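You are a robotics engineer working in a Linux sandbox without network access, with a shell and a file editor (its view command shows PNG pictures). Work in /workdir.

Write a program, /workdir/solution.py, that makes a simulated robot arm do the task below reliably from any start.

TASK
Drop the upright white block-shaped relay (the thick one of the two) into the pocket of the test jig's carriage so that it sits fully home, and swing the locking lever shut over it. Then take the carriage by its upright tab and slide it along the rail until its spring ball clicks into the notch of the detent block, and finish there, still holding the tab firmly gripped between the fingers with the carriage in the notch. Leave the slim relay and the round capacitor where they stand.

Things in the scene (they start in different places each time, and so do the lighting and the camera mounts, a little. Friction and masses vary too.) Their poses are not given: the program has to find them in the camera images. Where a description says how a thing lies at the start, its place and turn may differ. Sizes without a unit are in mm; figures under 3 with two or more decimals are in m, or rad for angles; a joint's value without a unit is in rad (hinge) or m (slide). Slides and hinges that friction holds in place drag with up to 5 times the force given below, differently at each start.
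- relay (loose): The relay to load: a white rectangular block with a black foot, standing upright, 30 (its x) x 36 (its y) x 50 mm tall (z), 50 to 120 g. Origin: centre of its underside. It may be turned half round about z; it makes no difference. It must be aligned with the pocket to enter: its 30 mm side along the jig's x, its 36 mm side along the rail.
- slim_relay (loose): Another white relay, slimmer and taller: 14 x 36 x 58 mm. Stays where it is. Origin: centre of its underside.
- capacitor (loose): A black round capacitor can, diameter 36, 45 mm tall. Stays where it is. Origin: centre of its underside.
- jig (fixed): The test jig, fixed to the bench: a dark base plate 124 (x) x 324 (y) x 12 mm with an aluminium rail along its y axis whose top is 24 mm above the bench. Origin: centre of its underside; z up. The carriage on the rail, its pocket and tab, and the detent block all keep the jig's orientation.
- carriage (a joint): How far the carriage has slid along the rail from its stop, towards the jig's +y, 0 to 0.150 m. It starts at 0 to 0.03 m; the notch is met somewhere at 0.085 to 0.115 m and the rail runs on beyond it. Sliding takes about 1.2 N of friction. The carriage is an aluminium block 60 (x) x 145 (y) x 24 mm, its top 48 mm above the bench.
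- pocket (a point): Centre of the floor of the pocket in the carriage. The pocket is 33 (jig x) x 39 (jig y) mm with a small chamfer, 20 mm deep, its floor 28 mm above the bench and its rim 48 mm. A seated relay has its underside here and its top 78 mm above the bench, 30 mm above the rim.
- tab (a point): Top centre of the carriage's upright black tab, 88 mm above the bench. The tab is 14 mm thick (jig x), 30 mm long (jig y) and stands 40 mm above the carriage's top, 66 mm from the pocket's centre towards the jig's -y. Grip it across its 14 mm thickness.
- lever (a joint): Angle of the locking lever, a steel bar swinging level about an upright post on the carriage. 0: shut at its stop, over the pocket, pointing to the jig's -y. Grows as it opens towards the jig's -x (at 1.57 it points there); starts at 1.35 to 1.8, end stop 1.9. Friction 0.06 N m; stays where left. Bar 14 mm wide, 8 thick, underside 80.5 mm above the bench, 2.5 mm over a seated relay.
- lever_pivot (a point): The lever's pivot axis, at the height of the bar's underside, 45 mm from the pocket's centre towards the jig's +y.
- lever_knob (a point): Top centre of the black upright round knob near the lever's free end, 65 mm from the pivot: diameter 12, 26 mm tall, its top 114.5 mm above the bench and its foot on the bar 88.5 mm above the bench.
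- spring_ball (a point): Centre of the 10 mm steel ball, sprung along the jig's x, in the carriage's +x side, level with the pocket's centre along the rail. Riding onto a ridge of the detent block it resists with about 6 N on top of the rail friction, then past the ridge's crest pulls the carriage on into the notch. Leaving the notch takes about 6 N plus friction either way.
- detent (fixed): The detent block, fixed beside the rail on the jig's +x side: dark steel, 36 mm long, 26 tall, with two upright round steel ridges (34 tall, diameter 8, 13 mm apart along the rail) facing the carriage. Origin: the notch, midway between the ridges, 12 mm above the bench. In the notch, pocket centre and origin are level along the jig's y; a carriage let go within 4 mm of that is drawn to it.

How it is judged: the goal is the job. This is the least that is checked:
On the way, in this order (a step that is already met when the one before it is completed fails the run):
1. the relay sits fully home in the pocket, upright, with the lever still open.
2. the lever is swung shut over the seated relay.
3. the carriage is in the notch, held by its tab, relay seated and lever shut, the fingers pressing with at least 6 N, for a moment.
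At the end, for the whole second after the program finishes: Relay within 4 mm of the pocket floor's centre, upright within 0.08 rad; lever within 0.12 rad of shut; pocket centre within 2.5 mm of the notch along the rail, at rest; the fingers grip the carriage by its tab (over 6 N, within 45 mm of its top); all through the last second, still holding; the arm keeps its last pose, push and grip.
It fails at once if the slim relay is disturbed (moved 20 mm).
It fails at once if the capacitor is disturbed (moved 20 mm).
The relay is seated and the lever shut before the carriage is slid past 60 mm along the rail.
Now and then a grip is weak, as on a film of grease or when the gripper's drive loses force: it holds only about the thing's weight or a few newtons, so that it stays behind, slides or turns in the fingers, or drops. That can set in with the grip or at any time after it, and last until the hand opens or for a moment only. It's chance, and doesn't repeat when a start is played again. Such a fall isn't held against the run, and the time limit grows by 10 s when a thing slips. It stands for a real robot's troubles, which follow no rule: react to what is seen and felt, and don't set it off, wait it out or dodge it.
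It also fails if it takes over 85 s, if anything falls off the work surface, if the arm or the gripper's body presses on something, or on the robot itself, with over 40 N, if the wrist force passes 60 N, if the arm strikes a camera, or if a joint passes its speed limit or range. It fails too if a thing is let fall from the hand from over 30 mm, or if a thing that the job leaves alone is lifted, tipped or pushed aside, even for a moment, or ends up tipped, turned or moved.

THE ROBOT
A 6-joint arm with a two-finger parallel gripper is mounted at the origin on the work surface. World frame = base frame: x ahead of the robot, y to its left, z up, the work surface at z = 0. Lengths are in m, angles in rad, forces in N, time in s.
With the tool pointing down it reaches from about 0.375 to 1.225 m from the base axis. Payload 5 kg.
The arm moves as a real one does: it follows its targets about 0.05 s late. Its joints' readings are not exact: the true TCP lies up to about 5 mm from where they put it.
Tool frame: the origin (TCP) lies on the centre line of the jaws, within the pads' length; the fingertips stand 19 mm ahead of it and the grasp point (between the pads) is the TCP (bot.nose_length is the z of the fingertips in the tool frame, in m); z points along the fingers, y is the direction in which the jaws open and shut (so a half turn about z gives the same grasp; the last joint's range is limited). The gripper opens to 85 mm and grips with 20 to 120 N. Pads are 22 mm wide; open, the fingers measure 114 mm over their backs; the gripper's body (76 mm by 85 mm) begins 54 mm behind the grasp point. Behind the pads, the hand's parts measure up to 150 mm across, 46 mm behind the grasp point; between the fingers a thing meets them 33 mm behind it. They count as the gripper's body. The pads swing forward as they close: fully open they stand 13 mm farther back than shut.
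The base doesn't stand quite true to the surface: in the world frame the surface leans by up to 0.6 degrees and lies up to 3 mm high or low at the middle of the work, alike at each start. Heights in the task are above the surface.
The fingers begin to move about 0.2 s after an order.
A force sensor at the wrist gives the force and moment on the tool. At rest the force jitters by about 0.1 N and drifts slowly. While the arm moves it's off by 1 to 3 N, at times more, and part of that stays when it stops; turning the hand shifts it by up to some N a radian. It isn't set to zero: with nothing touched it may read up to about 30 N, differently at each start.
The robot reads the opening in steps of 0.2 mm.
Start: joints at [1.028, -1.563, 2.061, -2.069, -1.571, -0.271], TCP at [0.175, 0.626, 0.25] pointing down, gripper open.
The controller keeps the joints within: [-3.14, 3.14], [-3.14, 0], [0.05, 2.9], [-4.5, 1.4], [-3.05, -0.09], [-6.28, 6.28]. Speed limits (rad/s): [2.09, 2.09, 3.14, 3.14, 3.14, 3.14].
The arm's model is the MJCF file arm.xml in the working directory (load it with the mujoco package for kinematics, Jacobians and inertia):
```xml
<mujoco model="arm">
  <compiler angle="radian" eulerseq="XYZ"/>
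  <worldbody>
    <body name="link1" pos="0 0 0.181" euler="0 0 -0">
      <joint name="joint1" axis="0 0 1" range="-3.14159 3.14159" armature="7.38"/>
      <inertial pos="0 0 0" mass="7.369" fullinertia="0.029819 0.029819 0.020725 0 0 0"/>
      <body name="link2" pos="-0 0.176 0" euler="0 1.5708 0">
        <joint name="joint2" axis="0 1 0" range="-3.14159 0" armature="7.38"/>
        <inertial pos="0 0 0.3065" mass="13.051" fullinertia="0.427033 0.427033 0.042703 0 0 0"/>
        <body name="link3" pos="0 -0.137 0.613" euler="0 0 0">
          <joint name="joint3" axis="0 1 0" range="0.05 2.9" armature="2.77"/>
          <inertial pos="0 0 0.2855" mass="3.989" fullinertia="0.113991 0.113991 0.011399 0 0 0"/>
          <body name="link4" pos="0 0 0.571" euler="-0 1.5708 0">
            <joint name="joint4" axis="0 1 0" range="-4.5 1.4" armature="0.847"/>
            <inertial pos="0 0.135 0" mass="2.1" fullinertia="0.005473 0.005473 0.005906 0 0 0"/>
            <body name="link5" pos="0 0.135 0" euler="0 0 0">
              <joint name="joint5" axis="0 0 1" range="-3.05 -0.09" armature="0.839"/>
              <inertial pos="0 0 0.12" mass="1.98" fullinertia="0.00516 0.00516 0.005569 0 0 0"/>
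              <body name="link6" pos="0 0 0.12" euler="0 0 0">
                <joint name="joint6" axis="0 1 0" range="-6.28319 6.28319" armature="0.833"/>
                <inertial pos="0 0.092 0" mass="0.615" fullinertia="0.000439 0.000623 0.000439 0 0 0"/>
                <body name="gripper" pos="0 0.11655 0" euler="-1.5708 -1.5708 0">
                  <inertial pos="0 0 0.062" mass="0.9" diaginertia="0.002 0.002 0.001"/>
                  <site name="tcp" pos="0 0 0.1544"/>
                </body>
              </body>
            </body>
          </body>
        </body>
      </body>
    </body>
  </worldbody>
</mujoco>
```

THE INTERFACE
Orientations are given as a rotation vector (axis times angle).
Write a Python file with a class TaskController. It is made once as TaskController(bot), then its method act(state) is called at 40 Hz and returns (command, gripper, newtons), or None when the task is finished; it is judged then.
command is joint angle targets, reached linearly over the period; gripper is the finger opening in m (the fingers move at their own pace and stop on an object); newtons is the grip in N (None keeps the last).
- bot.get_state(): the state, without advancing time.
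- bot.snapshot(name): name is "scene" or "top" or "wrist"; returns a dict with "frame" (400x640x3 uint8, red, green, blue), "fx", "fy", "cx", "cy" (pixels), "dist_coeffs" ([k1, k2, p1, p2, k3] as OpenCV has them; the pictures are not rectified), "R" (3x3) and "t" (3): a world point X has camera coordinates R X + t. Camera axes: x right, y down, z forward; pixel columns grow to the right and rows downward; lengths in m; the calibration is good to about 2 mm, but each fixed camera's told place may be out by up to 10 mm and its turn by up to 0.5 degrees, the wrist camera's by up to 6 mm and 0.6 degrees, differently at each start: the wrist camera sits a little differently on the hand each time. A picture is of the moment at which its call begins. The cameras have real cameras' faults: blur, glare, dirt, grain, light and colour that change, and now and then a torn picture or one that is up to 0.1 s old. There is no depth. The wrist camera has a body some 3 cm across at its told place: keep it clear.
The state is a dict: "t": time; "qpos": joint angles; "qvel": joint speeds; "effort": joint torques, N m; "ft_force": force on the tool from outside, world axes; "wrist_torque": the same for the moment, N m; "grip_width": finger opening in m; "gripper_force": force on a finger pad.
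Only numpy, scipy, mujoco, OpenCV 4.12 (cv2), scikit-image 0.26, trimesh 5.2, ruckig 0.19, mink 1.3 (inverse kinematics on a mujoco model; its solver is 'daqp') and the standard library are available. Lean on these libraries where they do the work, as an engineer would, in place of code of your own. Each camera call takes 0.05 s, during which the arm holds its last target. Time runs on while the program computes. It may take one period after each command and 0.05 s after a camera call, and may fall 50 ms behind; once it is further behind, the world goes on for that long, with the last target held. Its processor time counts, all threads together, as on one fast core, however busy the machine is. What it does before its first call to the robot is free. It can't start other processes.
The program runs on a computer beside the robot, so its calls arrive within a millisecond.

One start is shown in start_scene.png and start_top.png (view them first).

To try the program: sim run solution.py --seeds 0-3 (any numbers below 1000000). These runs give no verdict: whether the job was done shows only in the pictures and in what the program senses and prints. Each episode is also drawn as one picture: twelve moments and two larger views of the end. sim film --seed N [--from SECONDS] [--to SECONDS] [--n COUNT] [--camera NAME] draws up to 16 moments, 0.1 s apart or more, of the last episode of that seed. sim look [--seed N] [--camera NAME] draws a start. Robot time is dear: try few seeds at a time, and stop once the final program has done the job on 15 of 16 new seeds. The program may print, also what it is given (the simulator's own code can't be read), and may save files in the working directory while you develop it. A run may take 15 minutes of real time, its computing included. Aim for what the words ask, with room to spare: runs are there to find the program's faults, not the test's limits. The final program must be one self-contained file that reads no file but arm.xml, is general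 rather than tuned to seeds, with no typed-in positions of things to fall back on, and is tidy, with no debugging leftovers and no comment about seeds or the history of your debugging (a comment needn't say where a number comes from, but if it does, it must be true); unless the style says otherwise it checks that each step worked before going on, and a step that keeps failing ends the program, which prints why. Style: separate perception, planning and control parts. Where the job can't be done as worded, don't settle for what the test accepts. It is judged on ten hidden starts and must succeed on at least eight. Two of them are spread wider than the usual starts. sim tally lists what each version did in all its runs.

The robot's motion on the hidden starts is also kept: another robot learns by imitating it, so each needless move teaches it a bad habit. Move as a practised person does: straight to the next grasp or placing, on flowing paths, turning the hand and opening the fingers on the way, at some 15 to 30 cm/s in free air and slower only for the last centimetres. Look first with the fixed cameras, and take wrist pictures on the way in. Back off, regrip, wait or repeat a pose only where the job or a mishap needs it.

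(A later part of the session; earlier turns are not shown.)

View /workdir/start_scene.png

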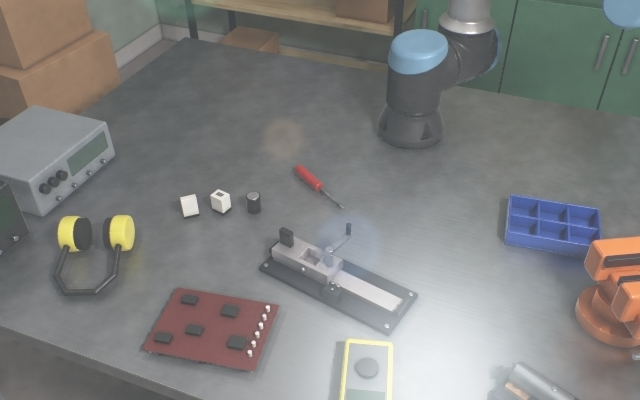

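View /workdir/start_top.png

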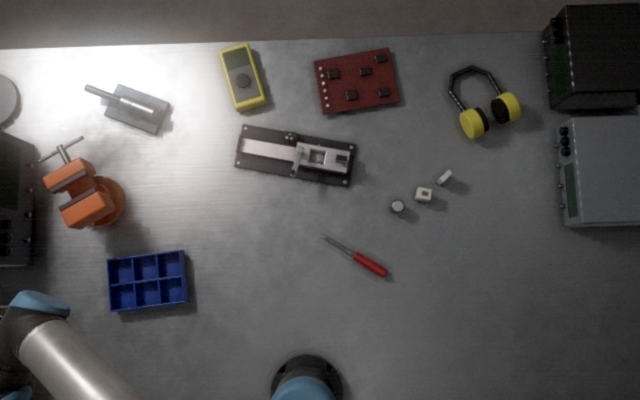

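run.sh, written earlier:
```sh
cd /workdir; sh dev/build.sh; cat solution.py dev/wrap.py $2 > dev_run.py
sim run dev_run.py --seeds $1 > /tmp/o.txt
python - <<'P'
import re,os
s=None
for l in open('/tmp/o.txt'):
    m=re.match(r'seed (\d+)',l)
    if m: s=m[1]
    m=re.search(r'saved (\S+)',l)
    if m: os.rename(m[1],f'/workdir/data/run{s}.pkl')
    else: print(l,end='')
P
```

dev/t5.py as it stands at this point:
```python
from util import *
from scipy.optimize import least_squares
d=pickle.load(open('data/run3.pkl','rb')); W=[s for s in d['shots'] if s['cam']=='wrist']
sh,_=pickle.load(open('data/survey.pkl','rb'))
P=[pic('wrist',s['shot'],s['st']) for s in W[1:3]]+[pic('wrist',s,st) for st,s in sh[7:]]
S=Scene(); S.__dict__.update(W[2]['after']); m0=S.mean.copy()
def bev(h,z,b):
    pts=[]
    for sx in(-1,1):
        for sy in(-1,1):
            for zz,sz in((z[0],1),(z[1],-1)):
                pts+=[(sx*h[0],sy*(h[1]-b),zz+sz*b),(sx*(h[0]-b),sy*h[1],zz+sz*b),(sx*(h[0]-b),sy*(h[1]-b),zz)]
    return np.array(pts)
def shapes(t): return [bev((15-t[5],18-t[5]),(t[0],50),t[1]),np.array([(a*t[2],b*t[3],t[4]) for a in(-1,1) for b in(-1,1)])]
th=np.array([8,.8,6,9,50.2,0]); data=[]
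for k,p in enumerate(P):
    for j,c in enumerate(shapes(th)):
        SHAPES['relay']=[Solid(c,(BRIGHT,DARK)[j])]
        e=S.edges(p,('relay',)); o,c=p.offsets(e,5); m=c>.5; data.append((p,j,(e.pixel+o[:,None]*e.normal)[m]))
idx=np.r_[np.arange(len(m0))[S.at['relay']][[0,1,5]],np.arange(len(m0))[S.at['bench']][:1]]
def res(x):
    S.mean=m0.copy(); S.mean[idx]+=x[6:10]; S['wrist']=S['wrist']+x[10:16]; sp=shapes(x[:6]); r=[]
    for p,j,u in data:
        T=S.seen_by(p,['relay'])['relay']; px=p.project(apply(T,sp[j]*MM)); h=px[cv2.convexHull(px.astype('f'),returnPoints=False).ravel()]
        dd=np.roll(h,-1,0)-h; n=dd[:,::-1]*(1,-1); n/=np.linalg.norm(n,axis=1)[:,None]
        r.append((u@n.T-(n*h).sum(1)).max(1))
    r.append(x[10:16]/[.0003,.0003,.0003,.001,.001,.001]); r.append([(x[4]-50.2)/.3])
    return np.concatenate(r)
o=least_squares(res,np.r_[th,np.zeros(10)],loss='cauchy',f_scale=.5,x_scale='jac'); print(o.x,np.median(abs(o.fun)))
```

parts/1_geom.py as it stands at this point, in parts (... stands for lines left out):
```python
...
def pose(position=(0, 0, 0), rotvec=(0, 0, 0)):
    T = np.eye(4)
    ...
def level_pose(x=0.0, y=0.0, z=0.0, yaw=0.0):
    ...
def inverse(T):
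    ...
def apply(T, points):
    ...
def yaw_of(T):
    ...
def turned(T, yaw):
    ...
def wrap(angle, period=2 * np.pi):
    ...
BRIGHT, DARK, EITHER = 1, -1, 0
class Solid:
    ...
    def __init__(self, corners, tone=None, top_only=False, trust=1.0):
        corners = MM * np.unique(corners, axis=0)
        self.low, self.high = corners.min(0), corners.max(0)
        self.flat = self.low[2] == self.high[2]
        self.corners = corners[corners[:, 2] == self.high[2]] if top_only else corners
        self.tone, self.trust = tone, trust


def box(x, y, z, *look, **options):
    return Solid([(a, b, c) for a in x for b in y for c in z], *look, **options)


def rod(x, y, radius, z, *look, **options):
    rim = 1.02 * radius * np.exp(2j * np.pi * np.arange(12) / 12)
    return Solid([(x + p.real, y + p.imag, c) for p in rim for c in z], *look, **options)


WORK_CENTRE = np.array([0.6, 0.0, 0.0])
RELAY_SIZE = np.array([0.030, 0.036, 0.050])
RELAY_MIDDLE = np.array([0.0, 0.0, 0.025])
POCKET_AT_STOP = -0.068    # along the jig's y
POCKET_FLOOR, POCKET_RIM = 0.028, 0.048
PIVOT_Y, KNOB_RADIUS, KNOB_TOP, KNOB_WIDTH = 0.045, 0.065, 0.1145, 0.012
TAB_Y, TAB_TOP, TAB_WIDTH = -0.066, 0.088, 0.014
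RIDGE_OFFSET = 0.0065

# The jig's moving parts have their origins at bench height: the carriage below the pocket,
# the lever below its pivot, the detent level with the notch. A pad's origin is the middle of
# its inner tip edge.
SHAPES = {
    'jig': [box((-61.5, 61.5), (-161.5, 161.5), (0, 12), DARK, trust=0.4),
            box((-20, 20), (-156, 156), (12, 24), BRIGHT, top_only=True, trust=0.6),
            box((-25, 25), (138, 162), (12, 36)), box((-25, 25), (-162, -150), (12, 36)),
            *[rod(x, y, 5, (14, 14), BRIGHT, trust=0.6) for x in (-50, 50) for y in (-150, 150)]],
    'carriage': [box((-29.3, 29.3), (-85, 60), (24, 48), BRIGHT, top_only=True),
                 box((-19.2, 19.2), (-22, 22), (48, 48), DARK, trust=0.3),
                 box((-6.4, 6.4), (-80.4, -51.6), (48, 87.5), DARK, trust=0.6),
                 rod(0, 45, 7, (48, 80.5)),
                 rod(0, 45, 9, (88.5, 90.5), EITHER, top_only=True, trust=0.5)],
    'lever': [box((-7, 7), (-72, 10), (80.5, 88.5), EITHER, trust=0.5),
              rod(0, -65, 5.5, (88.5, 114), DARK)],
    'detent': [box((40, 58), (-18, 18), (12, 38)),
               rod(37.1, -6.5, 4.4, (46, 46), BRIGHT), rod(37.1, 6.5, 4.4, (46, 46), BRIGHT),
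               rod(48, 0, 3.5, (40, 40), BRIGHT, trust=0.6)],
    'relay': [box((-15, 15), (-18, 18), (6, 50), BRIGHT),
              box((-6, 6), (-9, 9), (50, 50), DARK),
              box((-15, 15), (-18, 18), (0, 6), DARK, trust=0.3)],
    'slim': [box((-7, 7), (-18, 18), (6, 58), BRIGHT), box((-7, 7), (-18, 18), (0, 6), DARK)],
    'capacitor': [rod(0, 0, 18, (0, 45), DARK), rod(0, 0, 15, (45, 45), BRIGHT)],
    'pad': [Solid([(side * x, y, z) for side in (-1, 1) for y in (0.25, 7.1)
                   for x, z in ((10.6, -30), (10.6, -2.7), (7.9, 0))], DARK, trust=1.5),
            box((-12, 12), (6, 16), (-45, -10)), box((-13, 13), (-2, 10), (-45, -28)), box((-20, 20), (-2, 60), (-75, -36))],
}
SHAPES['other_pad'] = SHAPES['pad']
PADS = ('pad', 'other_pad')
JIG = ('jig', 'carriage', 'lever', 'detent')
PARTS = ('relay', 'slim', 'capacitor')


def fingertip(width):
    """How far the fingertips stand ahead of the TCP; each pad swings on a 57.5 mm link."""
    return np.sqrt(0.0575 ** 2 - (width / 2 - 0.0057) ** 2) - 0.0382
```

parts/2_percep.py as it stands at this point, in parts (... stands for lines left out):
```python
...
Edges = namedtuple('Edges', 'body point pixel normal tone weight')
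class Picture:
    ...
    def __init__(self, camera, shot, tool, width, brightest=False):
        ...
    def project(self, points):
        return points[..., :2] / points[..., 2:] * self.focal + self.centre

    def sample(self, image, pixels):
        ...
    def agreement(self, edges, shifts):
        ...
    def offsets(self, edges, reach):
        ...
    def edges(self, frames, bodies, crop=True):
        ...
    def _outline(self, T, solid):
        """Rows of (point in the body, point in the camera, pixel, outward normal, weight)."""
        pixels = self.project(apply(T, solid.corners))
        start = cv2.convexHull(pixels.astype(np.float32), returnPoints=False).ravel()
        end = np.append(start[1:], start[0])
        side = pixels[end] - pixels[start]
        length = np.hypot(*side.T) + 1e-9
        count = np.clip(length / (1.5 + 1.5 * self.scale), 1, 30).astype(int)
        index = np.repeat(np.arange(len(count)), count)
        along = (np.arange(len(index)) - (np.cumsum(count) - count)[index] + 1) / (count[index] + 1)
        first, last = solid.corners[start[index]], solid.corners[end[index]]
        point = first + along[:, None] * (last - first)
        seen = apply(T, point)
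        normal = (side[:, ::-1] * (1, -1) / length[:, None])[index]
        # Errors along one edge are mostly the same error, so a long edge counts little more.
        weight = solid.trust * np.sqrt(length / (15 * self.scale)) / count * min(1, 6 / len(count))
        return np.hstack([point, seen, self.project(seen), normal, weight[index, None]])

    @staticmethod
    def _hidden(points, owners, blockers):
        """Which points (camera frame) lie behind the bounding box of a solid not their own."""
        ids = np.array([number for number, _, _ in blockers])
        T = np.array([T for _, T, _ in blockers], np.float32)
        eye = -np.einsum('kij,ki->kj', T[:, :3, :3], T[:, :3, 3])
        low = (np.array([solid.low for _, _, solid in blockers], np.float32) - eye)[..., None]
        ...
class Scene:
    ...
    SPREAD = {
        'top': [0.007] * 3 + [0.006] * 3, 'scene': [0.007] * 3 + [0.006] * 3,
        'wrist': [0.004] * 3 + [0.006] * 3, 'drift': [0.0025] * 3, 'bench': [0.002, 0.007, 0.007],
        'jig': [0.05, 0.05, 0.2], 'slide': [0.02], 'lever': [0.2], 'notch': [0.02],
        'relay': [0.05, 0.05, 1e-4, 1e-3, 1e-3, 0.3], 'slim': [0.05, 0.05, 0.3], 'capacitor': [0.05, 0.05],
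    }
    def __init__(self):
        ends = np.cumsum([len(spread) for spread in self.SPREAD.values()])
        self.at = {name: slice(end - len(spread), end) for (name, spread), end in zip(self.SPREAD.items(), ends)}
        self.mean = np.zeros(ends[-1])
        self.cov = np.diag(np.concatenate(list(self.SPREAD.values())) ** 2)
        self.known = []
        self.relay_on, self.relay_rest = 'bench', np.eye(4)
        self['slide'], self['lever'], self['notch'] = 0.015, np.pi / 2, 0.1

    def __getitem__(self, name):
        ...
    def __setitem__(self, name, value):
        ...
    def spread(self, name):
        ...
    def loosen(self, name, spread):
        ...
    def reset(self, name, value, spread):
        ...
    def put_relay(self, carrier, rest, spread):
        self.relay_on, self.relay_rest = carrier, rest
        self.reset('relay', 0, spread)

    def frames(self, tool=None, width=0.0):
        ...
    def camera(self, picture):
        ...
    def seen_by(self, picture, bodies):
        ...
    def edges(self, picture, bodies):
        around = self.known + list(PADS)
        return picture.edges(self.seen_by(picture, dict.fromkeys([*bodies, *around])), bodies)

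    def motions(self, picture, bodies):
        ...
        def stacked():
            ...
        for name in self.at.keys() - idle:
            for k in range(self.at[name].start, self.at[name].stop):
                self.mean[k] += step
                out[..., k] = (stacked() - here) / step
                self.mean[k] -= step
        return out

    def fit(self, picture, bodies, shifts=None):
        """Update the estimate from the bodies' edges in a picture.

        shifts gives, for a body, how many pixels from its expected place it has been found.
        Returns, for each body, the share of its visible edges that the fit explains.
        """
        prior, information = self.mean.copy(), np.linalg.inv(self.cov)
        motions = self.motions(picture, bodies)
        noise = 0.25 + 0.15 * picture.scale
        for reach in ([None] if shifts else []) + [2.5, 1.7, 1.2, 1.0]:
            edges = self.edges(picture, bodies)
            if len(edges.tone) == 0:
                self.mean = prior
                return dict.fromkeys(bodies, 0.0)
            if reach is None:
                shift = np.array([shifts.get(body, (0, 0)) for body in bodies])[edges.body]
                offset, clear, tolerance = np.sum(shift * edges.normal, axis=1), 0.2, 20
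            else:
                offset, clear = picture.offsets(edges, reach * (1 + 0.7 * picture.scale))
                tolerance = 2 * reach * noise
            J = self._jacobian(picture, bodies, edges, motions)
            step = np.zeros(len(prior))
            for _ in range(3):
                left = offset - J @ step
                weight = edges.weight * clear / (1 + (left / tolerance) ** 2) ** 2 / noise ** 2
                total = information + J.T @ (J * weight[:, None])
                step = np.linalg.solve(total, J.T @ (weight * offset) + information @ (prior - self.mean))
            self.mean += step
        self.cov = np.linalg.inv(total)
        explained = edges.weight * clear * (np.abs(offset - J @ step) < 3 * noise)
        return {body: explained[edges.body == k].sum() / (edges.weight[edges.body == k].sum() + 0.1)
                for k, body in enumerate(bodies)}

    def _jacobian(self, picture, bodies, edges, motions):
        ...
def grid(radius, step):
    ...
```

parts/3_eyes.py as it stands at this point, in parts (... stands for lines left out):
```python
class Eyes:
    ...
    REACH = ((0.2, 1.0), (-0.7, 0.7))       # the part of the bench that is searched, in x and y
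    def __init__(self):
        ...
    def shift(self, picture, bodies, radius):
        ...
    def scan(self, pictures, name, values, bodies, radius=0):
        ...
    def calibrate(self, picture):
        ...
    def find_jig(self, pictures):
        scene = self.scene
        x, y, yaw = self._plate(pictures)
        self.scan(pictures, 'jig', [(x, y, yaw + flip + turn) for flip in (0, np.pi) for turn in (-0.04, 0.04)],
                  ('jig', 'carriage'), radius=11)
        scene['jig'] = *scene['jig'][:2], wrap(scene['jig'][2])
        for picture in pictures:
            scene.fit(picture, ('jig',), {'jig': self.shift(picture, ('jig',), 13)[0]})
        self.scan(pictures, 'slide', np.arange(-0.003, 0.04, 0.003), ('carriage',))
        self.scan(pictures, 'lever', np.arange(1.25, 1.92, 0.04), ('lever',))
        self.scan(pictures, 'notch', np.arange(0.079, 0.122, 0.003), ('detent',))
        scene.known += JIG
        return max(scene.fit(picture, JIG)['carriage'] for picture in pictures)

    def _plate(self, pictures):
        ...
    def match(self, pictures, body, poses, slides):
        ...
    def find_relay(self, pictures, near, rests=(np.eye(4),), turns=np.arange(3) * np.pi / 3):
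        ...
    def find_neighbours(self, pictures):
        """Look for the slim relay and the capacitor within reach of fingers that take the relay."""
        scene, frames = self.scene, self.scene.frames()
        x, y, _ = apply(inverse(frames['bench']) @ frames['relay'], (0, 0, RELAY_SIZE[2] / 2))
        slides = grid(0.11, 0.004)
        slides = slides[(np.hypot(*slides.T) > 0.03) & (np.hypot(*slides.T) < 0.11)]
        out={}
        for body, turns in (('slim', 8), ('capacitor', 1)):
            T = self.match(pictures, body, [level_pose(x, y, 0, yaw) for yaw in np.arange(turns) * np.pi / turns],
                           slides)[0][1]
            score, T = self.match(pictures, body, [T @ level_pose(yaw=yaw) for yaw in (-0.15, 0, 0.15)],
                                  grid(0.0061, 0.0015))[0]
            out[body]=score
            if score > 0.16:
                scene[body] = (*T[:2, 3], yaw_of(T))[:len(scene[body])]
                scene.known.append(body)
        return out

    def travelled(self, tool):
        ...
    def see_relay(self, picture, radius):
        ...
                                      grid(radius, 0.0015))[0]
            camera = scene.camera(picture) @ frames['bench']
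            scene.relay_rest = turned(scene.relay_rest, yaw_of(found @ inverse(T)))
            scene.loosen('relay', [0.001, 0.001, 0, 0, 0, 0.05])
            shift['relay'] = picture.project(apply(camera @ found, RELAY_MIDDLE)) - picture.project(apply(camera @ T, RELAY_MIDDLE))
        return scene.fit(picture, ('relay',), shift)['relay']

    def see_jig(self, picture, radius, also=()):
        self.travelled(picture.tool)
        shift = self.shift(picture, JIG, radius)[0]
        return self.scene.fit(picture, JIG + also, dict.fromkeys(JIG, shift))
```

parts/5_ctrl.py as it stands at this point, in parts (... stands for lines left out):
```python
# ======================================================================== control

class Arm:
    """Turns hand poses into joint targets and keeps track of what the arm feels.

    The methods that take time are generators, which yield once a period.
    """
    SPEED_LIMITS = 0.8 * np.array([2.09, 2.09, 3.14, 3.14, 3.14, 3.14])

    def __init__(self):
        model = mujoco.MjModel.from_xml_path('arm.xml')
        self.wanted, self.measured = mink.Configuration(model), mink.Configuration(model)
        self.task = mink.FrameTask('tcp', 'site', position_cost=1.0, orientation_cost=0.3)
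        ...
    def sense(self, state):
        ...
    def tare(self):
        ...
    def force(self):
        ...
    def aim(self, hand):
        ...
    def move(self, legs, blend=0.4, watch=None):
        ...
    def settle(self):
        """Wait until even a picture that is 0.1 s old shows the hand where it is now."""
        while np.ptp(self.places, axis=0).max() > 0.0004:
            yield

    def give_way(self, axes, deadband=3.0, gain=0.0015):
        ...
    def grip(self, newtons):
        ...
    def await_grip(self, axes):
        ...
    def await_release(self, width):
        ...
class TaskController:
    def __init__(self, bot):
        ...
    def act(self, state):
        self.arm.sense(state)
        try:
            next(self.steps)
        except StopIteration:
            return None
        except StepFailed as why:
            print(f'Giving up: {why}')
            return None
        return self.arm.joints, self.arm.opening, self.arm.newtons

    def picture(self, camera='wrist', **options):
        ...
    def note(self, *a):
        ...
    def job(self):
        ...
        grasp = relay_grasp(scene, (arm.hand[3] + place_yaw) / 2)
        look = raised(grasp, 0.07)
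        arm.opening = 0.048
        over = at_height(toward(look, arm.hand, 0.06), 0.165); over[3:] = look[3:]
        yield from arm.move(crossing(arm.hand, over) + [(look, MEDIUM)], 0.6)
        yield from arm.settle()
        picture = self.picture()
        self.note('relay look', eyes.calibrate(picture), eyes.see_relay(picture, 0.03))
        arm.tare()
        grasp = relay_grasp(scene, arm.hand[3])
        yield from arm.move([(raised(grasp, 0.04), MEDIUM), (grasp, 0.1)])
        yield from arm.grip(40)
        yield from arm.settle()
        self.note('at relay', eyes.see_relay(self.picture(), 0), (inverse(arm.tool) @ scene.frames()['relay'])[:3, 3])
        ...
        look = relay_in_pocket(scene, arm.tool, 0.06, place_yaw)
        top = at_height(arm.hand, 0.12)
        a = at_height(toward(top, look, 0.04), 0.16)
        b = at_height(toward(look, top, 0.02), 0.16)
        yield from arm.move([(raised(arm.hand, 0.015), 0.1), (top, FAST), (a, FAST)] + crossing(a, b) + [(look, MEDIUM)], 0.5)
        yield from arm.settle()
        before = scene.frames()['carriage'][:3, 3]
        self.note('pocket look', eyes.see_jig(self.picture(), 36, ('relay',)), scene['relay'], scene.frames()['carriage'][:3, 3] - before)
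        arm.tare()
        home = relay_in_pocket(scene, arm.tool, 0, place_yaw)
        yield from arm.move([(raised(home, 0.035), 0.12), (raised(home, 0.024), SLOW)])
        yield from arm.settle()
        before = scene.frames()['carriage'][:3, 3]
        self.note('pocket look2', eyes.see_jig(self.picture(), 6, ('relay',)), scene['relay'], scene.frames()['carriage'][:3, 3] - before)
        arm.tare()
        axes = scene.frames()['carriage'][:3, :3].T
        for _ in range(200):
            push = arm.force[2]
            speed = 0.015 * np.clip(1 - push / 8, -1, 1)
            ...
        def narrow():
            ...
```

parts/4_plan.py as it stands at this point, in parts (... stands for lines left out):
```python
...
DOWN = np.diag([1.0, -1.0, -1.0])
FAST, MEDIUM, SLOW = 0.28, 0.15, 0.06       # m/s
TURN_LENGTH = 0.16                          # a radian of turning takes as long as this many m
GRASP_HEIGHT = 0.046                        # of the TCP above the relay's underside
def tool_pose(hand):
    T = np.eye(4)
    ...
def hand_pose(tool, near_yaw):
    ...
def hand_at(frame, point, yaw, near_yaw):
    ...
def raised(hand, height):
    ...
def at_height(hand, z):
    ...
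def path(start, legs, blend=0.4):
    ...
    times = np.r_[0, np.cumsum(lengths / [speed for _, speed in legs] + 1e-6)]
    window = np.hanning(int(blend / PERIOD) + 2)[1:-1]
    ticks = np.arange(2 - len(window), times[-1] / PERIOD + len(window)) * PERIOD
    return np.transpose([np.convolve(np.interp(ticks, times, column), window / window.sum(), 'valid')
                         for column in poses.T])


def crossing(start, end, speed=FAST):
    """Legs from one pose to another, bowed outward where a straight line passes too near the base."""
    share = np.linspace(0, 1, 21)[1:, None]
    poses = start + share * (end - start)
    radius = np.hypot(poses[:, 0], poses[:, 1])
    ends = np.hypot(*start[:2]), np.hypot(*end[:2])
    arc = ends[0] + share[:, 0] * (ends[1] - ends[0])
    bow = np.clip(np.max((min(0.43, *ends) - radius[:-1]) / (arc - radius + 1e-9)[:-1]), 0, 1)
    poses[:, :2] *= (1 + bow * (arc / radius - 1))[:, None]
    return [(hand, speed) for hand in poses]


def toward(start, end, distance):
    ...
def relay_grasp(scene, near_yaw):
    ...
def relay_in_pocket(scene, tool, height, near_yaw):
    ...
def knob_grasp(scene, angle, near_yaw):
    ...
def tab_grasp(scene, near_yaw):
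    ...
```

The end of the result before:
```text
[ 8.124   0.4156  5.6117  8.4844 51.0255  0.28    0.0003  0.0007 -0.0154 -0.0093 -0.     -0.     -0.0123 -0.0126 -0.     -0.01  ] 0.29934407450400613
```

```bash
cd /workdir; export OMP_NUM_THREADS=1; sed -i "s/r.append((u@n.T-(n\*h).sum(1)).max(1))/v=(u@n.T-(n*h).sum(1)).max(1); r.append(np.sign(v)*np.sqrt(np.log1p((v\/.7)**2))*.5)/; s/loss='cauchy',f_scale=.5,//" dev/t5.py; python dev/t5.py
cat >> dev/t5.py <<'E'
x=o.x; res(x); sp=shapes(x[:6]); SHAPES['relay']=[Solid(sp[0],BRIGHT),Solid(sp[1],DARK)]
ims=[]
for p in P:
    u=p.project(apply(S.seen_by(p,['relay'])['relay'],RELAY_MIDDLE)).astype(int); ims.append(draw(p,S,('relay',),3,(min(u[1],280)-90,min(u[1],280)+110,u[0]-75,u[0]+75)))
mont(ims,4)
E
python dev/t5.py
```

View /workdir/pics/z.png

```text
[ 8.8889  1.01    5.7276  8.7095 50.1965 -0.0613  0.0004  0.0012 -0.0096  0.0015  0.0004  0.      0.     -0.001  -0.0004 -0.0007] 0.21816415171126446
[ 8.8889  1.01    5.7276  8.7095 50.1965 -0.0613  0.0004  0.0012 -0.0096  0.0015  0.0004  0.      0.     -0.001  -0.0004 -0.0007] 0.21816415171126446
```

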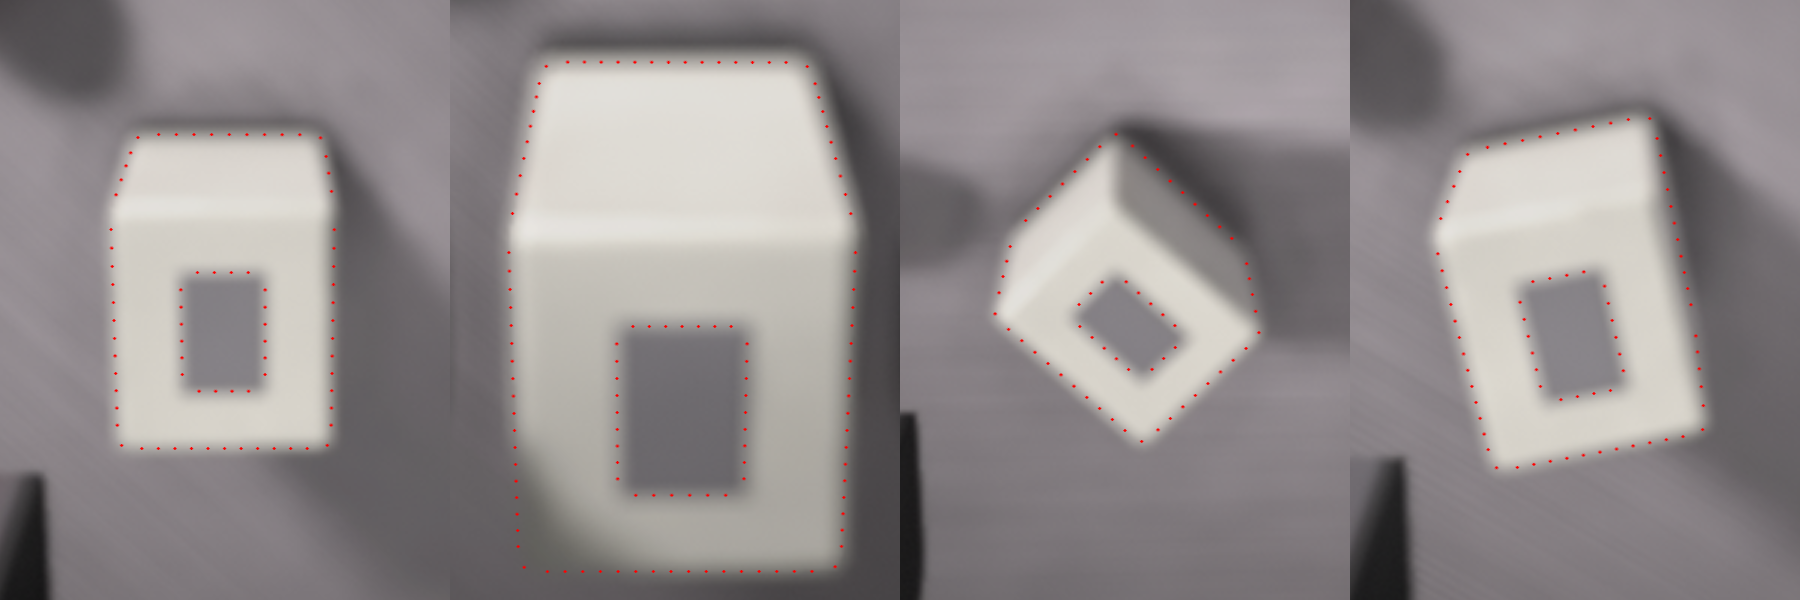

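```bash
cd /workdir; export OMP_NUM_THREADS=1; python - <<'E'
p='parts/1_geom.py'; s=open(p).read()
s=s.replace('''def box(x, y, z, *look, **options):
    return Solid([(a, b, c) for a in x for b in y for c in z], *look, **options)
''','''def box(x, y, z, *look, bevel=0, **options):
    corners = np.array([(a, b, c) for a in x for b in y for c in z], float)
    inward = bevel * np.sign(corners.mean(0) - corners)
    return Solid(np.vstack([corners + inward * (1 - axis) for axis in np.eye(3)]), *look, **options)
''')
s=s.replace('''[box((-15, 15), (-18, 18), (6, 50), BRIGHT),
              box((-6, 6), (-9, 9), (50, 50), DARK),
              box((-15, 15), (-18, 18), (0, 6), DARK, trust=0.3)]''','''[box((-15, 15), (-18, 18), (8.8, 50), BRIGHT, bevel=1),
              box((-5.75, 5.75), (-8.7, 8.7), (50.2, 50.2), DARK, trust=1.5),
              box((-15, 15), (-18, 18), (0, 8.8), DARK, trust=0.3)]''')
s=s.replace("(6, 58), BRIGHT), box((-7, 7), (-18, 18), (0, 6), DARK)]","(8, 58), BRIGHT), box((-7, 7), (-18, 18), (0, 8), DARK, trust=0.5)]")
open(p,'w').write(s)
p='parts/2_percep.py'; s=open(p).read()
a=s.index("        count = np.clip(length /"); b=s.index("    @staticmethod")
s=s[:a]+'''        ends = np.cumsum(length)
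        count = int(np.clip(ends[-1] / (1.5 + 1.5 * self.scale), 8, 130))
        places = (np.arange(count) + 0.5) * (ends[-1] / count)
        index = np.searchsorted(ends, places)
        first, last = solid.corners[start[index]], solid.corners[end[index]]
        point = last + ((ends[index] - places) / length[index])[:, None] * (first - last)
        seen = apply(T, point)
        normal = (side[:, ::-1] * (1, -1) / length[:, None])[index]
        # Errors along one edge are mostly the same error, so a long edge counts little more.
        weight = solid.trust * np.sqrt(ends[-1] / (4 * self.scale)) / count
        return np.hstack([point, seen, self.project(seen), normal, np.full((count, 1), weight)])

'''+s[b:]
s=s.replace("points[..., :2] / points[..., 2:] *","points[..., :2] / np.maximum(points[..., 2:], 0.01) *")
s=s.replace('''    def fit(self, picture, bodies, shifts=None):''','''    def fit(self, picture, bodies, shifts=None, least=0.0):''')
s=s.replace('''        Returns, for each body, the share of its visible edges that the fit explains.
''','''        Returns, for each body, the share of its visible edges that the fit explains;
        if that is under `least` for the first body, the estimate stays as it was.
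''')
s=s.replace('''        self.cov = np.linalg.inv(total)
        explained =''','''        explained =''').replace('''        return {body: explained[edges.body == k].sum() / (edges.weight[edges.body == k].sum() + 0.1)
                for k, body in enumerate(bodies)}
''','''        shares = {body: explained[edges.body == k].sum() / (edges.weight[edges.body == k].sum() + 0.1)
                  for k, body in enumerate(bodies)}
        if shares[bodies[0]] < least:
            self.mean = prior
        else:
            self.cov = np.linalg.inv(total)
        return shares
''')
s=s.replace("        self.relay_on, self.relay_rest = carrier, rest\n","        self.relay_on, self.relay_rest = carrier, rest\n        self.known.add('relay')\n").replace("self.known = []","self.known = set()").replace("around = self.known + list(PADS)","around = [*sorted(self.known), *PADS]")
open(p,'w').write(s)
p='parts/1_geom.py'; s=open(p).read()
s=s.replace("JIG = ('jig', 'carriage',","JIG = ('carriage', 'jig',")
open(p,'w').write(s)
p='parts/3_eyes.py'; s=open(p).read()
s=s.replace("scene.known += JIG","scene.known.update(JIG)").replace("scene.known.append(body)","scene.known.add(body)")
a=s.index("    def see_jig(")
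s=s[:a]+'''    def see_held(self, picture):
        """Find how the relay sits between the fingers, where it may have slid or turned."""
        scene = self.scene
        if self.shift(picture, ('relay',), 0)[1] < 0.3:
            rest = scene.frames(picture.tool)['relay']
            scene.put_relay('tool', inverse(picture.tool) @ rest, [0.004, 0.0003, 0.004, 0.003, 0.1, 0.003])
            self.scan([picture], 'relay', [(0, 0, z, 0, pitch, 0) for z in np.arange(-0.02, 0.021, 0.005)
                                           for pitch in np.arange(-0.9, 0.91, 0.15)], ('relay',), 18)
            return scene.fit(picture, ('relay',), {'relay': self.shift(picture, ('relay',), 18)[0]})['relay']
        scene.loosen('relay', [0.0003, 0, 0.0005, 0, 0.005, 0])
        return scene.fit(picture, ('relay',))['relay']

    def see_jig(self, picture, radius):
        self.travelled(picture.tool)
        shift = self.shift(picture, JIG, radius)[0]
        return self.scene.fit(picture, JIG, dict.fromkeys(JIG, shift), least=0.3)

    def see_seated(self, picture):
        """Score of the relay's outline and label where they are when it is home."""
        scene = self.scene
        scene.put_relay('carriage', level_pose(z=POCKET_FLOOR), [0.001, 0.001, 0.0005, 0.01, 0.01, 0.04])
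        return self.scan([picture], 'relay', [(0, 0, 0, 0, 0, yaw) for yaw in (-0.05, 0, 0.05)], ('relay',), 6)


'''
open(p,'w').write(s)
E
cat > parts/5_ctrl.py <<'E'
# ======================================================================== control

class Arm:
    """Turns hand poses into joint targets and keeps track of what the arm feels.

    The methods that take time are generators, which yield once a period.
    """
    SPEED_LIMITS = 0.8 * np.array([2.09, 2.09, 3.14, 3.14, 3.14, 3.14])
    SENSOR = np.array([0, 0, -0.271])       # the point the wrist's moment is taken about, in the tool frame
    COMPLIANCE = 0.00035                    # m/s per N; much more would ring against the stiff jig

    def __init__(self):
        model = mujoco.MjModel.from_xml_path('arm.xml')
        self.wanted, self.measured = mink.Configuration(model), mink.Configuration(model)
        self.task = mink.FrameTask('tcp', 'site', position_cost=1.0, orientation_cost=0.3)
        self.limits = [mink.ConfigurationLimit(model)]
        self.state = self.hand = self.joints = None
        self.opening, self.newtons = 0.085, 40.0
        self.wrenches, self.places, self.widths = deque(maxlen=8), deque(maxlen=5), deque(maxlen=3)

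    def sense(self, state):
        self.state = state
        self.measured.update(state['qpos'])
        self.tool = self.measured.get_transform_frame_to_world('tcp', 'site').as_matrix()
        self.width, self.squeeze = state['grip_width'], state['gripper_force']
        self.wrenches.append(np.r_[state['ft_force'], state['wrist_torque']])
        self.places.append(self.tool[:3, 3])
        self.widths.append(self.width)
        if self.joints is None:
            self.joints, self.hand = state['qpos'].copy(), hand_pose(self.tool, 0)
            self.wrenches.extend([self.wrenches[0]] * 8)
            self.tare()

    def wrench(self, first, last=None):
        return np.mean(list(self.wrenches)[first:last], axis=0)

    def tare(self, first=-4, last=None):
        self.zero = self.wrench(first, last)

    @property
    def force(self):
        return (self.wrench(-2) - self.zero)[:3]

    def jolt(self, direction):
        """How much the force along a direction has risen just now."""
        return (self.wrench(-1) - self.wrench(0, 4))[:3] @ direction

    def contact(self, z):
        """Where the line of the felt force crosses a height."""
        force, moment = np.split(self.wrench(-4) - self.zero, 2)
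        point = apply(self.tool, self.SENSOR) + np.cross(force, moment) / (force @ force)
        return point + force * (z - point[2]) / force[2]

    def aim(self, hand):
        self.hand = np.array(hand)
        self.task.set_target(mink.SE3.from_matrix(tool_pose(hand)))
        self.wanted.update(self.joints)
        for _ in range(2):
            self.wanted.integrate_inplace(mink.solve_ik(self.wanted, [self.task], 1.0, 'daqp', limits=self.limits), 1.0)
        step = self.wanted.q - self.joints
        self.joints = self.joints + step / max(1.0, np.max(np.abs(step) / (self.SPEED_LIMITS * PERIOD)))

    def halt(self):
        """Stop where the hand is, not where its target has already got to."""
        self.aim(hand_pose(self.tool, self.hand[3]))

    def give_way(self, axes, deadband=3.0):
        """One period's step that eases the force along the given axes (rows)."""
        force = np.asarray(axes) @ self.force
        excess = force - np.clip(force, -deadband, deadband)
        return np.r_[self.COMPLIANCE * PERIOD * excess @ axes, 0, 0, 0]

    def follow(self, poses, until=None, soft=None):
        """Go through poses, giving way along the axes soft(); True if until() cut that short."""
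        eased = np.zeros(6)
        for hand in poses:
            if soft:
                eased += self.give_way(soft())
            self.aim(hand + eased)
            yield
            if until and until():
                return True
        return False

    def move(self, legs, blend=0.4, **options):
        return self.follow(path(self.hand, legs, blend), **options)

    def settle(self):
        """Wait until even a picture that is 0.1 s old shows the hand where it is now."""
        for _ in range(40):
            if np.ptp(self.places, axis=0).max() < 0.0004:
                return
            yield

    def shut(self, newtons):
        """Give the order to grip; the hand is at rest for a picture before the fingers stir."""
        self.opening, self.newtons = 0.0, newtons
        yield
        yield from self.settle()
        self.tare()

    def await_grip(self):
        """Let the hand centre itself between the jaws until they have come to rest."""
        start, still = self.opening_before, 0
        for _ in range(60):
            self.aim(self.hand + self.give_way(self.tool[:3, 1:2].T))
            yield
            still = still + 1 if self.width < start - 0.002 and np.ptp(self.widths) < 0.0003 else 0
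            if still >= 2:
                return

    def release(self, opening):
        self.opening, enough = opening, min(self.width + 0.004, opening - 0.001)
        for _ in range(60):
            yield
            if self.width > enough:
                return


class TaskController:
    def __init__(self, bot):
        self.bot, self.arm, self.eyes = bot, Arm(), Eyes()
        self.scene = self.eyes.scene
        self.steps = self.job()

    def act(self, state):
        self.arm.sense(state)
        try:
            next(self.steps)
        except StopIteration:
            return None
        except StepFailed as why:
            print(f'Giving up: {why}')
            return None
        return self.arm.joints, self.arm.opening, self.arm.newtons

    def picture(self, camera='wrist', **options):
        self.arm.sense(self.bot.get_state())
        return Picture(camera, self.bot.snapshot(camera), self.arm.tool, self.arm.width, **options)

    def note(self, *a):
        pass

    def probe(self):
        yield from ()

    def job(self):
        arm, eyes, scene = self.arm, self.eyes, self.scene
        fixed = [self.picture('scene'), self.picture('top')]
        self.note('jig', eyes.find_jig(fixed), 'relay', eyes.find_relay(fixed, scene['jig']), eyes.find_neighbours(fixed), 'cal', eyes.calibrate(self.picture(brightest=True)))
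        place_yaw = scene['jig'][2] + np.pi / 2
        grasp = relay_grasp(scene, (arm.hand[3] + place_yaw) / 2)
        look = raised(grasp, 0.07)
        arm.opening = 0.044
        over = at_height(toward(look, arm.hand, 0.06), 0.165); over[3:] = look[3:]
        yield from arm.move(crossing(arm.hand, over) + [(look, MEDIUM)], 0.6)
        yield from arm.settle()
        picture = self.picture()
        self.note('relay look', eyes.calibrate(picture), eyes.see_relay(picture, 0.03), relay_grasp(scene, arm.hand[3]) - grasp)
        arm.tare()
        grasp = relay_grasp(scene, arm.hand[3])
        yield from arm.move([(raised(grasp, 0.04), MEDIUM), (grasp, 0.1)])
        arm.opening_before = arm.width
        yield from arm.shut(40)
        self.note('at relay', eyes.see_relay(self.picture(), 0), (inverse(arm.tool) @ scene.frames()['relay'])[:3, 3])
        yield from arm.await_grip()
        held = inverse(arm.tool) @ scene.frames()['relay']
        square = np.round(held[:3, :3])
        held[:3, :3], held[1, 3] = square, 0
        scene.put_relay('tool', held, [0.0005, 0.0003, 0.001, 0.003, 0.005, 0.003])
        self.note('gripped', arm.width, arm.squeeze, arm.force)
        rail = np.r_[scene.frames()['carriage'][:3, 1], 0, 0, 0]
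        look = relay_in_pocket(scene, arm.tool, 0.06, place_yaw) - 0.01 * rail
        top = at_height(arm.hand, 0.12)
        a = at_height(toward(top, look, 0.04), 0.16)
        b = at_height(toward(look, top, 0.015), 0.16)
        if (yield from arm.move([(raised(arm.hand, 0.015), 0.1), (top, FAST), (a, FAST)] + crossing(a, b) + [(look, MEDIUM)], 0.5, until=lambda: arm.width < 0.025)):
            self.note('LOST')
            yield from arm.move([(raised(arm.hand, 0.05), 0.1)])
            yield from arm.settle()
            for c in ('top', 'scene', 'wrist'): self.picture(c)
            return
        yield from arm.settle()
        before = scene.frames()['carriage'][:3, 3]
        picture = self.picture()
        self.note('pocket look', eyes.shift(picture, ('relay',), 0)[1], eyes.see_held(picture), eyes.see_jig(picture, 36), scene['relay'], scene.frames()['carriage'][:3, 3] - before)
        arm.tare()
        home = relay_in_pocket(scene, arm.tool, 0, place_yaw)
        carriage = scene.frames()['carriage']
        axes = carriage[:3, :3].T
        steps = [(0.036, MEDIUM), (0.025, SLOW), (0.015, 0.015), (0.006, 0.04), (-0.005, 0.015)]
        for _ in range(4):
            height = arm.hand[2] - home[2]
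            hit = yield from arm.move([(home + np.r_[axes[2], 0, 0, 0] * h, v) for h, v in steps if h < height], 0.3, until=lambda: arm.jolt(axes[2]) > 3.5 or arm.force[2] > 10)
            arm.tare(0, 4)
            arm.halt()
            height = arm.hand[2] - home[2]
            self.note('contact', hit, height)
            if height < 0.008:
                break
            free, way, start = 0, np.zeros(3), arm.hand
            for k in range(100):
                yield
                push = arm.force[2]
                if push > 3 and k > 3:
                    edge = apply(inverse(carriage), arm.contact(carriage[2, 3] + POCKET_RIM))[:2] / RELAY_SIZE[:2]
                    way = -edge / np.linalg.norm(edge) @ axes[:2]
                    if k % 8 == 0: self.note('  edge', edge, push)
                arm.aim(arm.hand + np.r_[0.005 * way + (0, 0, arm.COMPLIANCE * (push - 7)), 0, 0, 0] * PERIOD)
                free = free + 1 if push < 2 else 0
                if free >= 8:
                    break
            self.note('hunted', k, axes @ (arm.hand - start)[:3])
            home[:2] += (arm.hand - start)[:2]
        self.home = home
        yield from self.probe()
        yield
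        yield from arm.settle()
        picture = self.picture()
        self.note('pressed', arm.force, eyes.shift(picture, ('relay',), 0)[1])
        yield from arm.release(0.042)
        scene.put_relay('carriage', level_pose(z=POCKET_FLOOR), [0.001, 0.001, 0.002, 0.02, 0.02, 0.04])
        scene.loosen('slide', 0.001)
        knob = knob_grasp(scene, scene['lever'], arm.hand[3] - scene['lever'])
        clear = at_height(arm.hand, knob[2] + 0.028)
        def narrow():
            if arm.hand[2] > home[2] + 0.035:
                arm.opening = 0.030
        yield from arm.move([(clear, 0.2), (at_height(knob, clear[2]), FAST), (knob, 0.1)], until=narrow)
        arm.opening_before = arm.width
        yield from arm.shut(40)
        picture = self.picture()
        self.note('at knob', eyes.see_jig(picture, 6), eyes.see_seated(picture), knob_grasp(scene, scene['lever'], knob[3]) - knob)
        yield from arm.await_grip()
        self.note('gripped', arm.width, arm.squeeze, arm.force)
        start = scene['lever']
        pivot = scene.frames()['lever']
        first = tool_pose(arm.hand)
        angles = eased([0, start - 0.1, start + 0.08], [1.3, 0.2], 0.35)
        poses = [hand_pose(pivot @ level_pose(yaw=a) @ inverse(pivot) @ first, knob[3] + a) for a in angles]
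        hit = yield from arm.follow(poses, soft=lambda: arm.tool[:3, ::2].T, until=lambda: arm.hand[3] - knob[3] > start - 0.07 and arm.jolt(-axes[0]) > 4)
        arm.halt()
        self.note('stop', hit, start - arm.hand[3] + knob[3], arm.force, arm.width, arm.squeeze)
        scene.reset('lever', 0.0, 0.1)
        scene.loosen('slide', 0.005)
        s0 = scene['slide']
        yield from arm.release(0.030)
        picture = self.picture()
        eyes.scan([picture], 'slide', np.arange(-0.002, 0.05, 0.002), ('carriage', 'lever'))
        self.note('shut', eyes.see_jig(picture, 3), eyes.see_seated(picture), scene['lever'], s0, scene['slide'], scene['notch'])
        tab = tab_grasp(scene, arm.hand[3])
        yield from arm.move([(at_height(tab, arm.hand[2]), MEDIUM), (tab, 0.1)])
        arm.opening_before = arm.width
        yield from arm.shut(60)
        self.note('at tab', eyes.see_jig(self.picture(), 6), scene['lever'], scene['slide'], scene['notch'])
        yield from arm.await_grip()
        self.note('gripped', arm.width, arm.squeeze, arm.force)
        rail = np.r_[scene.frames()['carriage'][:3, 1], 0, 0, 0]
        goal = arm.hand + rail * (scene['notch'] - scene['slide'])
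        togo = lambda: (goal[:3] - arm.tool[:3, 3]) @ rail[:3]
        hit = yield from arm.move([(goal - 0.018 * rail, 0.12), (goal + 0.004 * rail, 0.02)], soft=lambda: axes[::2], until=lambda: togo() < 0.003 and arm.jolt(-rail[:3]) > 3)
        arm.halt()
        self.note('click', hit, togo())
        yield
        yield from arm.settle()
        scene.reset('slide', scene['notch'], 0.003)
        picture = self.picture()
        self.note('notch', eyes.see_jig(picture, 6), eyes.see_seated(picture), scene['lever'], scene['slide'] - scene['notch'], arm.force, arm.width, arm.squeeze)
E
python - <<'E'
p='/workdir/parts/4_plan.py'; s=open(p).read()
a=s.index('def path('); b=s.index('def crossing')
s=s[:a]+'''def eased(stops, speeds, blend):
    """Distance travelled, each period, through stops at the given speeds, smoothed over blend seconds."""
    return smoothed(np.r_[0, np.cumsum(np.maximum(np.diff(stops), 1e-9) / speeds)], stops, blend)


def smoothed(times, values, blend):
    window = np.hanning(int(blend / PERIOD) + 2)[1:-1]
    ticks = np.arange(2 - len(window), times[-1] / PERIOD + len(window)) * PERIOD
    return np.convolve(np.interp(ticks, times, values), window / window.sum(), 'valid')


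def path(start, legs, blend=0.4):
    """Hand poses, one a period, along legs of (pose, speed), rounded off over blend seconds."""
    poses = np.array([start] + [hand for hand, _ in legs])
    lengths = np.linalg.norm(np.diff(poses, axis=0) * np.repeat([1, TURN_LENGTH], 3), axis=1)
    times = np.r_[0, np.cumsum(lengths / [speed for _, speed in legs] + 1e-6)]
    return np.transpose([smoothed(times, column, blend) for column in poses.T])


'''+s[b:]
open(p,'w').write(s)
E
cat > dev/probe.py <<'E'

def _probe(s):
    arm=s.arm; ax=s.scene.frames()['carriage'][:3,:3].T
    c=raised(arm.hand,0.004); yield from arm.move([(c,.03)],.2); yield from arm.settle(); out=[]
    for k in (0,1):
        for sg in (1,-1):
            for _ in range(4): yield
            arm.tare(); d=np.r_[ax[k]*sg,0,0,0]
            yield from arm.move([(c+d*.004,.005)],.1,until=lambda: -arm.force@d[:3]>1.0)
            out.append(ax[k]@(arm.tool[:3,3]-s.home0[:3]))
            yield from arm.move([(c,.02)],.1)
    o=np.array(out)*1e3; s.note('PROBE',o,'centre',(o[0]+o[1])/2,(o[2]+o[3])/2)
    yield from arm.move([(raised(c,-.004),.02)],.2)
TaskController.probe=_probe
_rip=relay_in_pocket
def relay_in_pocket(scene,tool,h,y):
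    r=_rip(scene,tool,h,y); TaskController.home0=r.copy(); return r
E
sh dev/run.sh 0-3 dev/probe.py
```

```text
seed 0: ran (23.66 s, 0.26 s of it while the program computed)
  peaks (forces smoothed over 0.04 s; joint_speed as a share of its limit): {'wrist_N': 16.51, 'joint_speed': 0.56}
  printed:
    0.41 jig 0.7890 relay 0.4691 {slim=0.3699 capacitor=0.1110} cal {pad=0.8755 other_pad=0.9674}
    5.13 relay look {pad=0.7972 other_pad=0.9443} 0.6173 [ 0.0008  0.0028  0.0023  0.0193  0.0006 -0.0002]
    6.21 at relay 0.6727 [-0.0003  0.0004  0.0484]
    6.51 gripped 0.0292 41.1062 [ 0.2278 -0.4188  2.8102]
    8.66 pocket look 0.3170 0.7410 {carriage=0.6588 jig=0.4716 lever=0.6711 detent=0.0000} [-0.0004 -0.0001  0.0002 -0.0002  0.0031 -0.0003] [-0.0012 -0.0013 -0.0015]
    10.41 contact True 0.0012
    13.53 PROBE [ 1.6412 -1.3483  1.9537 -1.2613] centre 0.1465 0.3462
    14.01 pressed [-1.6845  0.8242  6.7388] 0.2635
    16.33 at knob {carriage=0.6445 jig=0.6853 lever=0.6659 detent=0.0000} 0.4081 [ 0.0003 -0.0008 -0.001  -0.0062  0.0012 -0.0022]
    16.66 gripped 0.0102 45.4504 [-3.4058 -0.4416  4.6508]
    18.66 stop True -0.0247 [-11.879    5.0625   2.6011] 0.0102 45.3308
    18.96 shut {carriage=0.7696 jig=0.5558 lever=0.6044 detent=0.0000} 0.1460 -0.0035 0.0026 0.0026 0.1124
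    20.06 at tab {carriage=0.7078 jig=0.6231 lever=0.6361 detent=0.0000} -0.0044 0.0027 0.1124
    20.38 gripped 0.0128 63.5397 [-0.8938  1.2354  5.2846]
    22.21 click True 0.0015
    22.36 notch {carriage=0.5354 jig=0.6995 lever=0.6286 detent=0.8697} 0.2443 -0.0050 0.0001 [ 0.1943 -1.4776  0.2001] 0.0128 62.7261
seed 1: ran (27.77 s, 0.42 s of it while the program computed)
  peaks (forces smoothed over 0.04 s; joint_speed as a share of its limit): {'wrist_N': 24.36, 'joint_speed': 0.46}
  printed:
    0.51 jig 0.8058 relay 0.5381 {slim=0.1320 capacitor=0.0858} cal {pad=0.7796 other_pad=0.9636}
    4.96 relay look {pad=0.9084 other_pad=0.8637} 0.9504 [-0.0001 -0.0053 -0.0035  0.0022 -0.0017  0.0008]
    6.08 at relay 0.9506 [0.0006 0.0004 0.0451]
    6.38 gripped 0.0293 39.5007 [-0.0334  0.5956  4.2836]
    9.69 pocket look 0.2631 0.4473 {carriage=0.7556 jig=0.2474 lever=0.5895 detent=0.8941} [ 0.0074 -0.0001 -0.0154 -0.      0.8711 -0.0001] [-0.0005 -0.0018  0.0023]
    10.92 contact True 0.0295
    11.17 hunted 9 [-0.     -0.     -0.0004]
    11.32 contact True 0.0283
    11.54   edge [ 0.125  -0.5548] 3.1318
    11.82 hunted 19 [-0.0009  0.0012 -0.0009]
    11.97 contact True 0.0268
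    12.19   edge [ 0.0239 -0.8053] 3.2292
    12.47 hunted 19 [ 0.0005  0.0014 -0.0009]
    12.64 contact True 0.0252
    12.87   edge [-0.4791 -0.7553] 3.6212
    13.47   edge [ 0.0419 -0.6486] 3.2376
    13.69 hunted 41 [ 0.0023  0.0027 -0.0016]
    17.32 PROBE [1.8568 1.662  9.4073 1.4867] centre 1.7594 5.4470
    17.79 pressed [-0.9132  0.0382  3.574 ] 0.0921
    20.27 at knob {carriage=0.7269 jig=0.4719 lever=0.6255 detent=0.0000} 0.0750 [ 0.0007 -0.0022 -0.0006 -0.0002  0.0001 -0.0011]
    20.59 gripped 0.0102 45.3534 [-3.6769 -2.6875  5.1638]
    22.84 stop True -0.0514 [ 1.8044 -2.7399 -2.642 ] 0.0102 44.4699
    23.14 shut {carriage=0.6171 jig=0.3881 lever=0.6645 detent=0.0000} -0.0086 -0.0050 0.0131 0.0132 0.0972
    24.27 at tab {carriage=0.4607 jig=0.4703 lever=0.6678 detent=0.0000} -0.0043 0.0133 0.0973
    24.59 gripped 0.0128 64.2433 [0.4601 1.0593 2.8463]
    26.32 click True -0.0007
    26.47 notch {carriage=0.3682 jig=0.2045 lever=0.6640 detent=0.1723} 0.0798 -0.0042 0.0009 [ 0.5036 -0.5654  0.2091] 0.0128 63.7739
seed 2: ran (24.51 s, 0.31 s of it while the program computed)
  peaks (forces smoothed over 0.04 s; joint_speed as a share of its limit): {'wrist_N': 16.21, 'joint_speed': 0.56}
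  printed:
    0.46 jig 0.7967 relay 0.4574 {slim=0.4822 capacitor=0.2952} cal {pad=0.8525 other_pad=0.9337}
    5.16 relay look {pad=0.7851 other_pad=0.9279} 0.9317 [-0.0029 -0.0008 -0.0026 -0.0302 -0.0027 -0.0001]
    6.26 at relay 0.9089 [0.     0.0004 0.0452]
    6.56 gripped 0.0293 40.6365 [ 0.4779 -0.5492  2.1282]
    9.33 pocket look 0.5415 0.9148 {carriage=0.6669 jig=0.7646 lever=0.5128 detent=0.0000} [ 0.0001 -0.0001 -0.0002 -0.0002  0.0005 -0.0001] [-0.0006 -0.0016 -0.0002]
    11.18 contact True -0.0005
    14.33 PROBE [ 1.2956 -1.8455  0.6676 -2.3617] centre -0.2749 -0.8470
    14.81 pressed [-1.0602 -0.0122  5.4392] 0.4814
    17.23 at knob {carriage=0.5116 jig=0.7322 lever=0.5570 detent=0.0000} 0.4833 [-0.0001 -0.0006 -0.0005 -0.0027  0.0019 -0.0015]
    17.56 gripped 0.0102 45.2286 [-2.5983 -0.3613  3.8206]
    19.61 stop True -0.0178 [-4.1437 -0.262   3.7207] 0.0102 45.2128
    19.91 shut {carriage=0.7007 jig=0.7648 lever=0.5915 detent=0.0000} 0.4811 0.0040 0.0142 0.0143 0.1070
    21.03 at tab {carriage=0.6985 jig=0.7490 lever=0.5762 detent=0.0000} 0.0027 0.0147 0.1070
    21.36 gripped 0.0130 59.7978 [-3.7604  1.018   6.7697]
    23.06 click True 0.0010
    23.21 notch {carriage=0.7273 jig=0.6910 lever=0.5335 detent=0.8482} 0.4998 0.0023 0.0000 [-0.2955 -2.8135  0.6384] 0.0130 59.4145
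seed 3: ran (23.51 s, 0.36 s of it while the program computed)
  peaks (forces smoothed over 0.04 s; joint_speed as a share of its limit): {'wrist_N': 11.88, 'joint_speed': 0.54}
  printed:
    0.51 jig 0.9220 relay 0.4913 {slim=0.1501 capacitor=0.0822} cal {pad=0.8177 other_pad=0.9156}
    4.83 relay look {pad=0.3232 other_pad=0.9502} 0.9451 [-0.0023  0.0085 -0.0026 -0.0197 -0.002   0.0014]
    5.96 at relay 0.8984 [0.0005 0.0006 0.0457]
    6.26 gripped 0.0293 39.4573 [-0.2296  0.4586  4.5844]
    8.98 pocket look 0.6530 0.9410 {carriage=0.7051 jig=0.7838 lever=0.8169 detent=0.9273} [ 0.0002 -0.0001 -0.0005  0.0002  0.0007 -0.0003] [-0.0012 -0.0033  0.0006]
    10.76 contact True 0.0005
    13.88 PROBE [ 1.8532 -1.2608  1.6765 -1.5415] centre 0.2962 0.0675
    14.36 pressed [-0.6001  0.388   3.7823] 0.6002
    16.61 at knob {carriage=0.5407 jig=0.8173 lever=0.5842 detent=0.0000} 0.5837 [ 0.0004 -0.0001 -0.0004 -0.0027  0.0007  0.0004]
    16.93 gripped 0.0102 44.9936 [-2.2041 -0.4129  3.5871]
    18.76 stop True -0.0144 [-6.2541 -2.9871  2.3938] 0.0102 44.9778
    19.06 shut {carriage=0.7132 jig=0.7753 lever=0.6420 detent=0.8942} 0.6113 -0.0024 0.0289 0.0288 0.0980
    20.16 at tab {carriage=0.6468 jig=0.8275 lever=0.5184 detent=0.0000} -0.0028 0.0288 0.0980
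    20.51 gripped 0.0128 63.6834 [-0.0441  0.7417  3.6131]
    22.06 click True 0.0004
    22.21 notch {carriage=0.6195 jig=0.8100 lever=0.5558 detent=0.8267} 0.6229 -0.0027 -0.0005 [ 0.5218 -1.0131 -0.0364] 0.0128 62.9930
seed 0 drawn, picture: /workdir/pics/film_26_0.png
seed 1 drawn, picture: /workdir/pics/film_26_1.png
seed 2 drawn, picture: /workdir/pics/film_26_2.png
seed 3 drawn, picture: /workdir/pics/film_26_3.png
4 run
```

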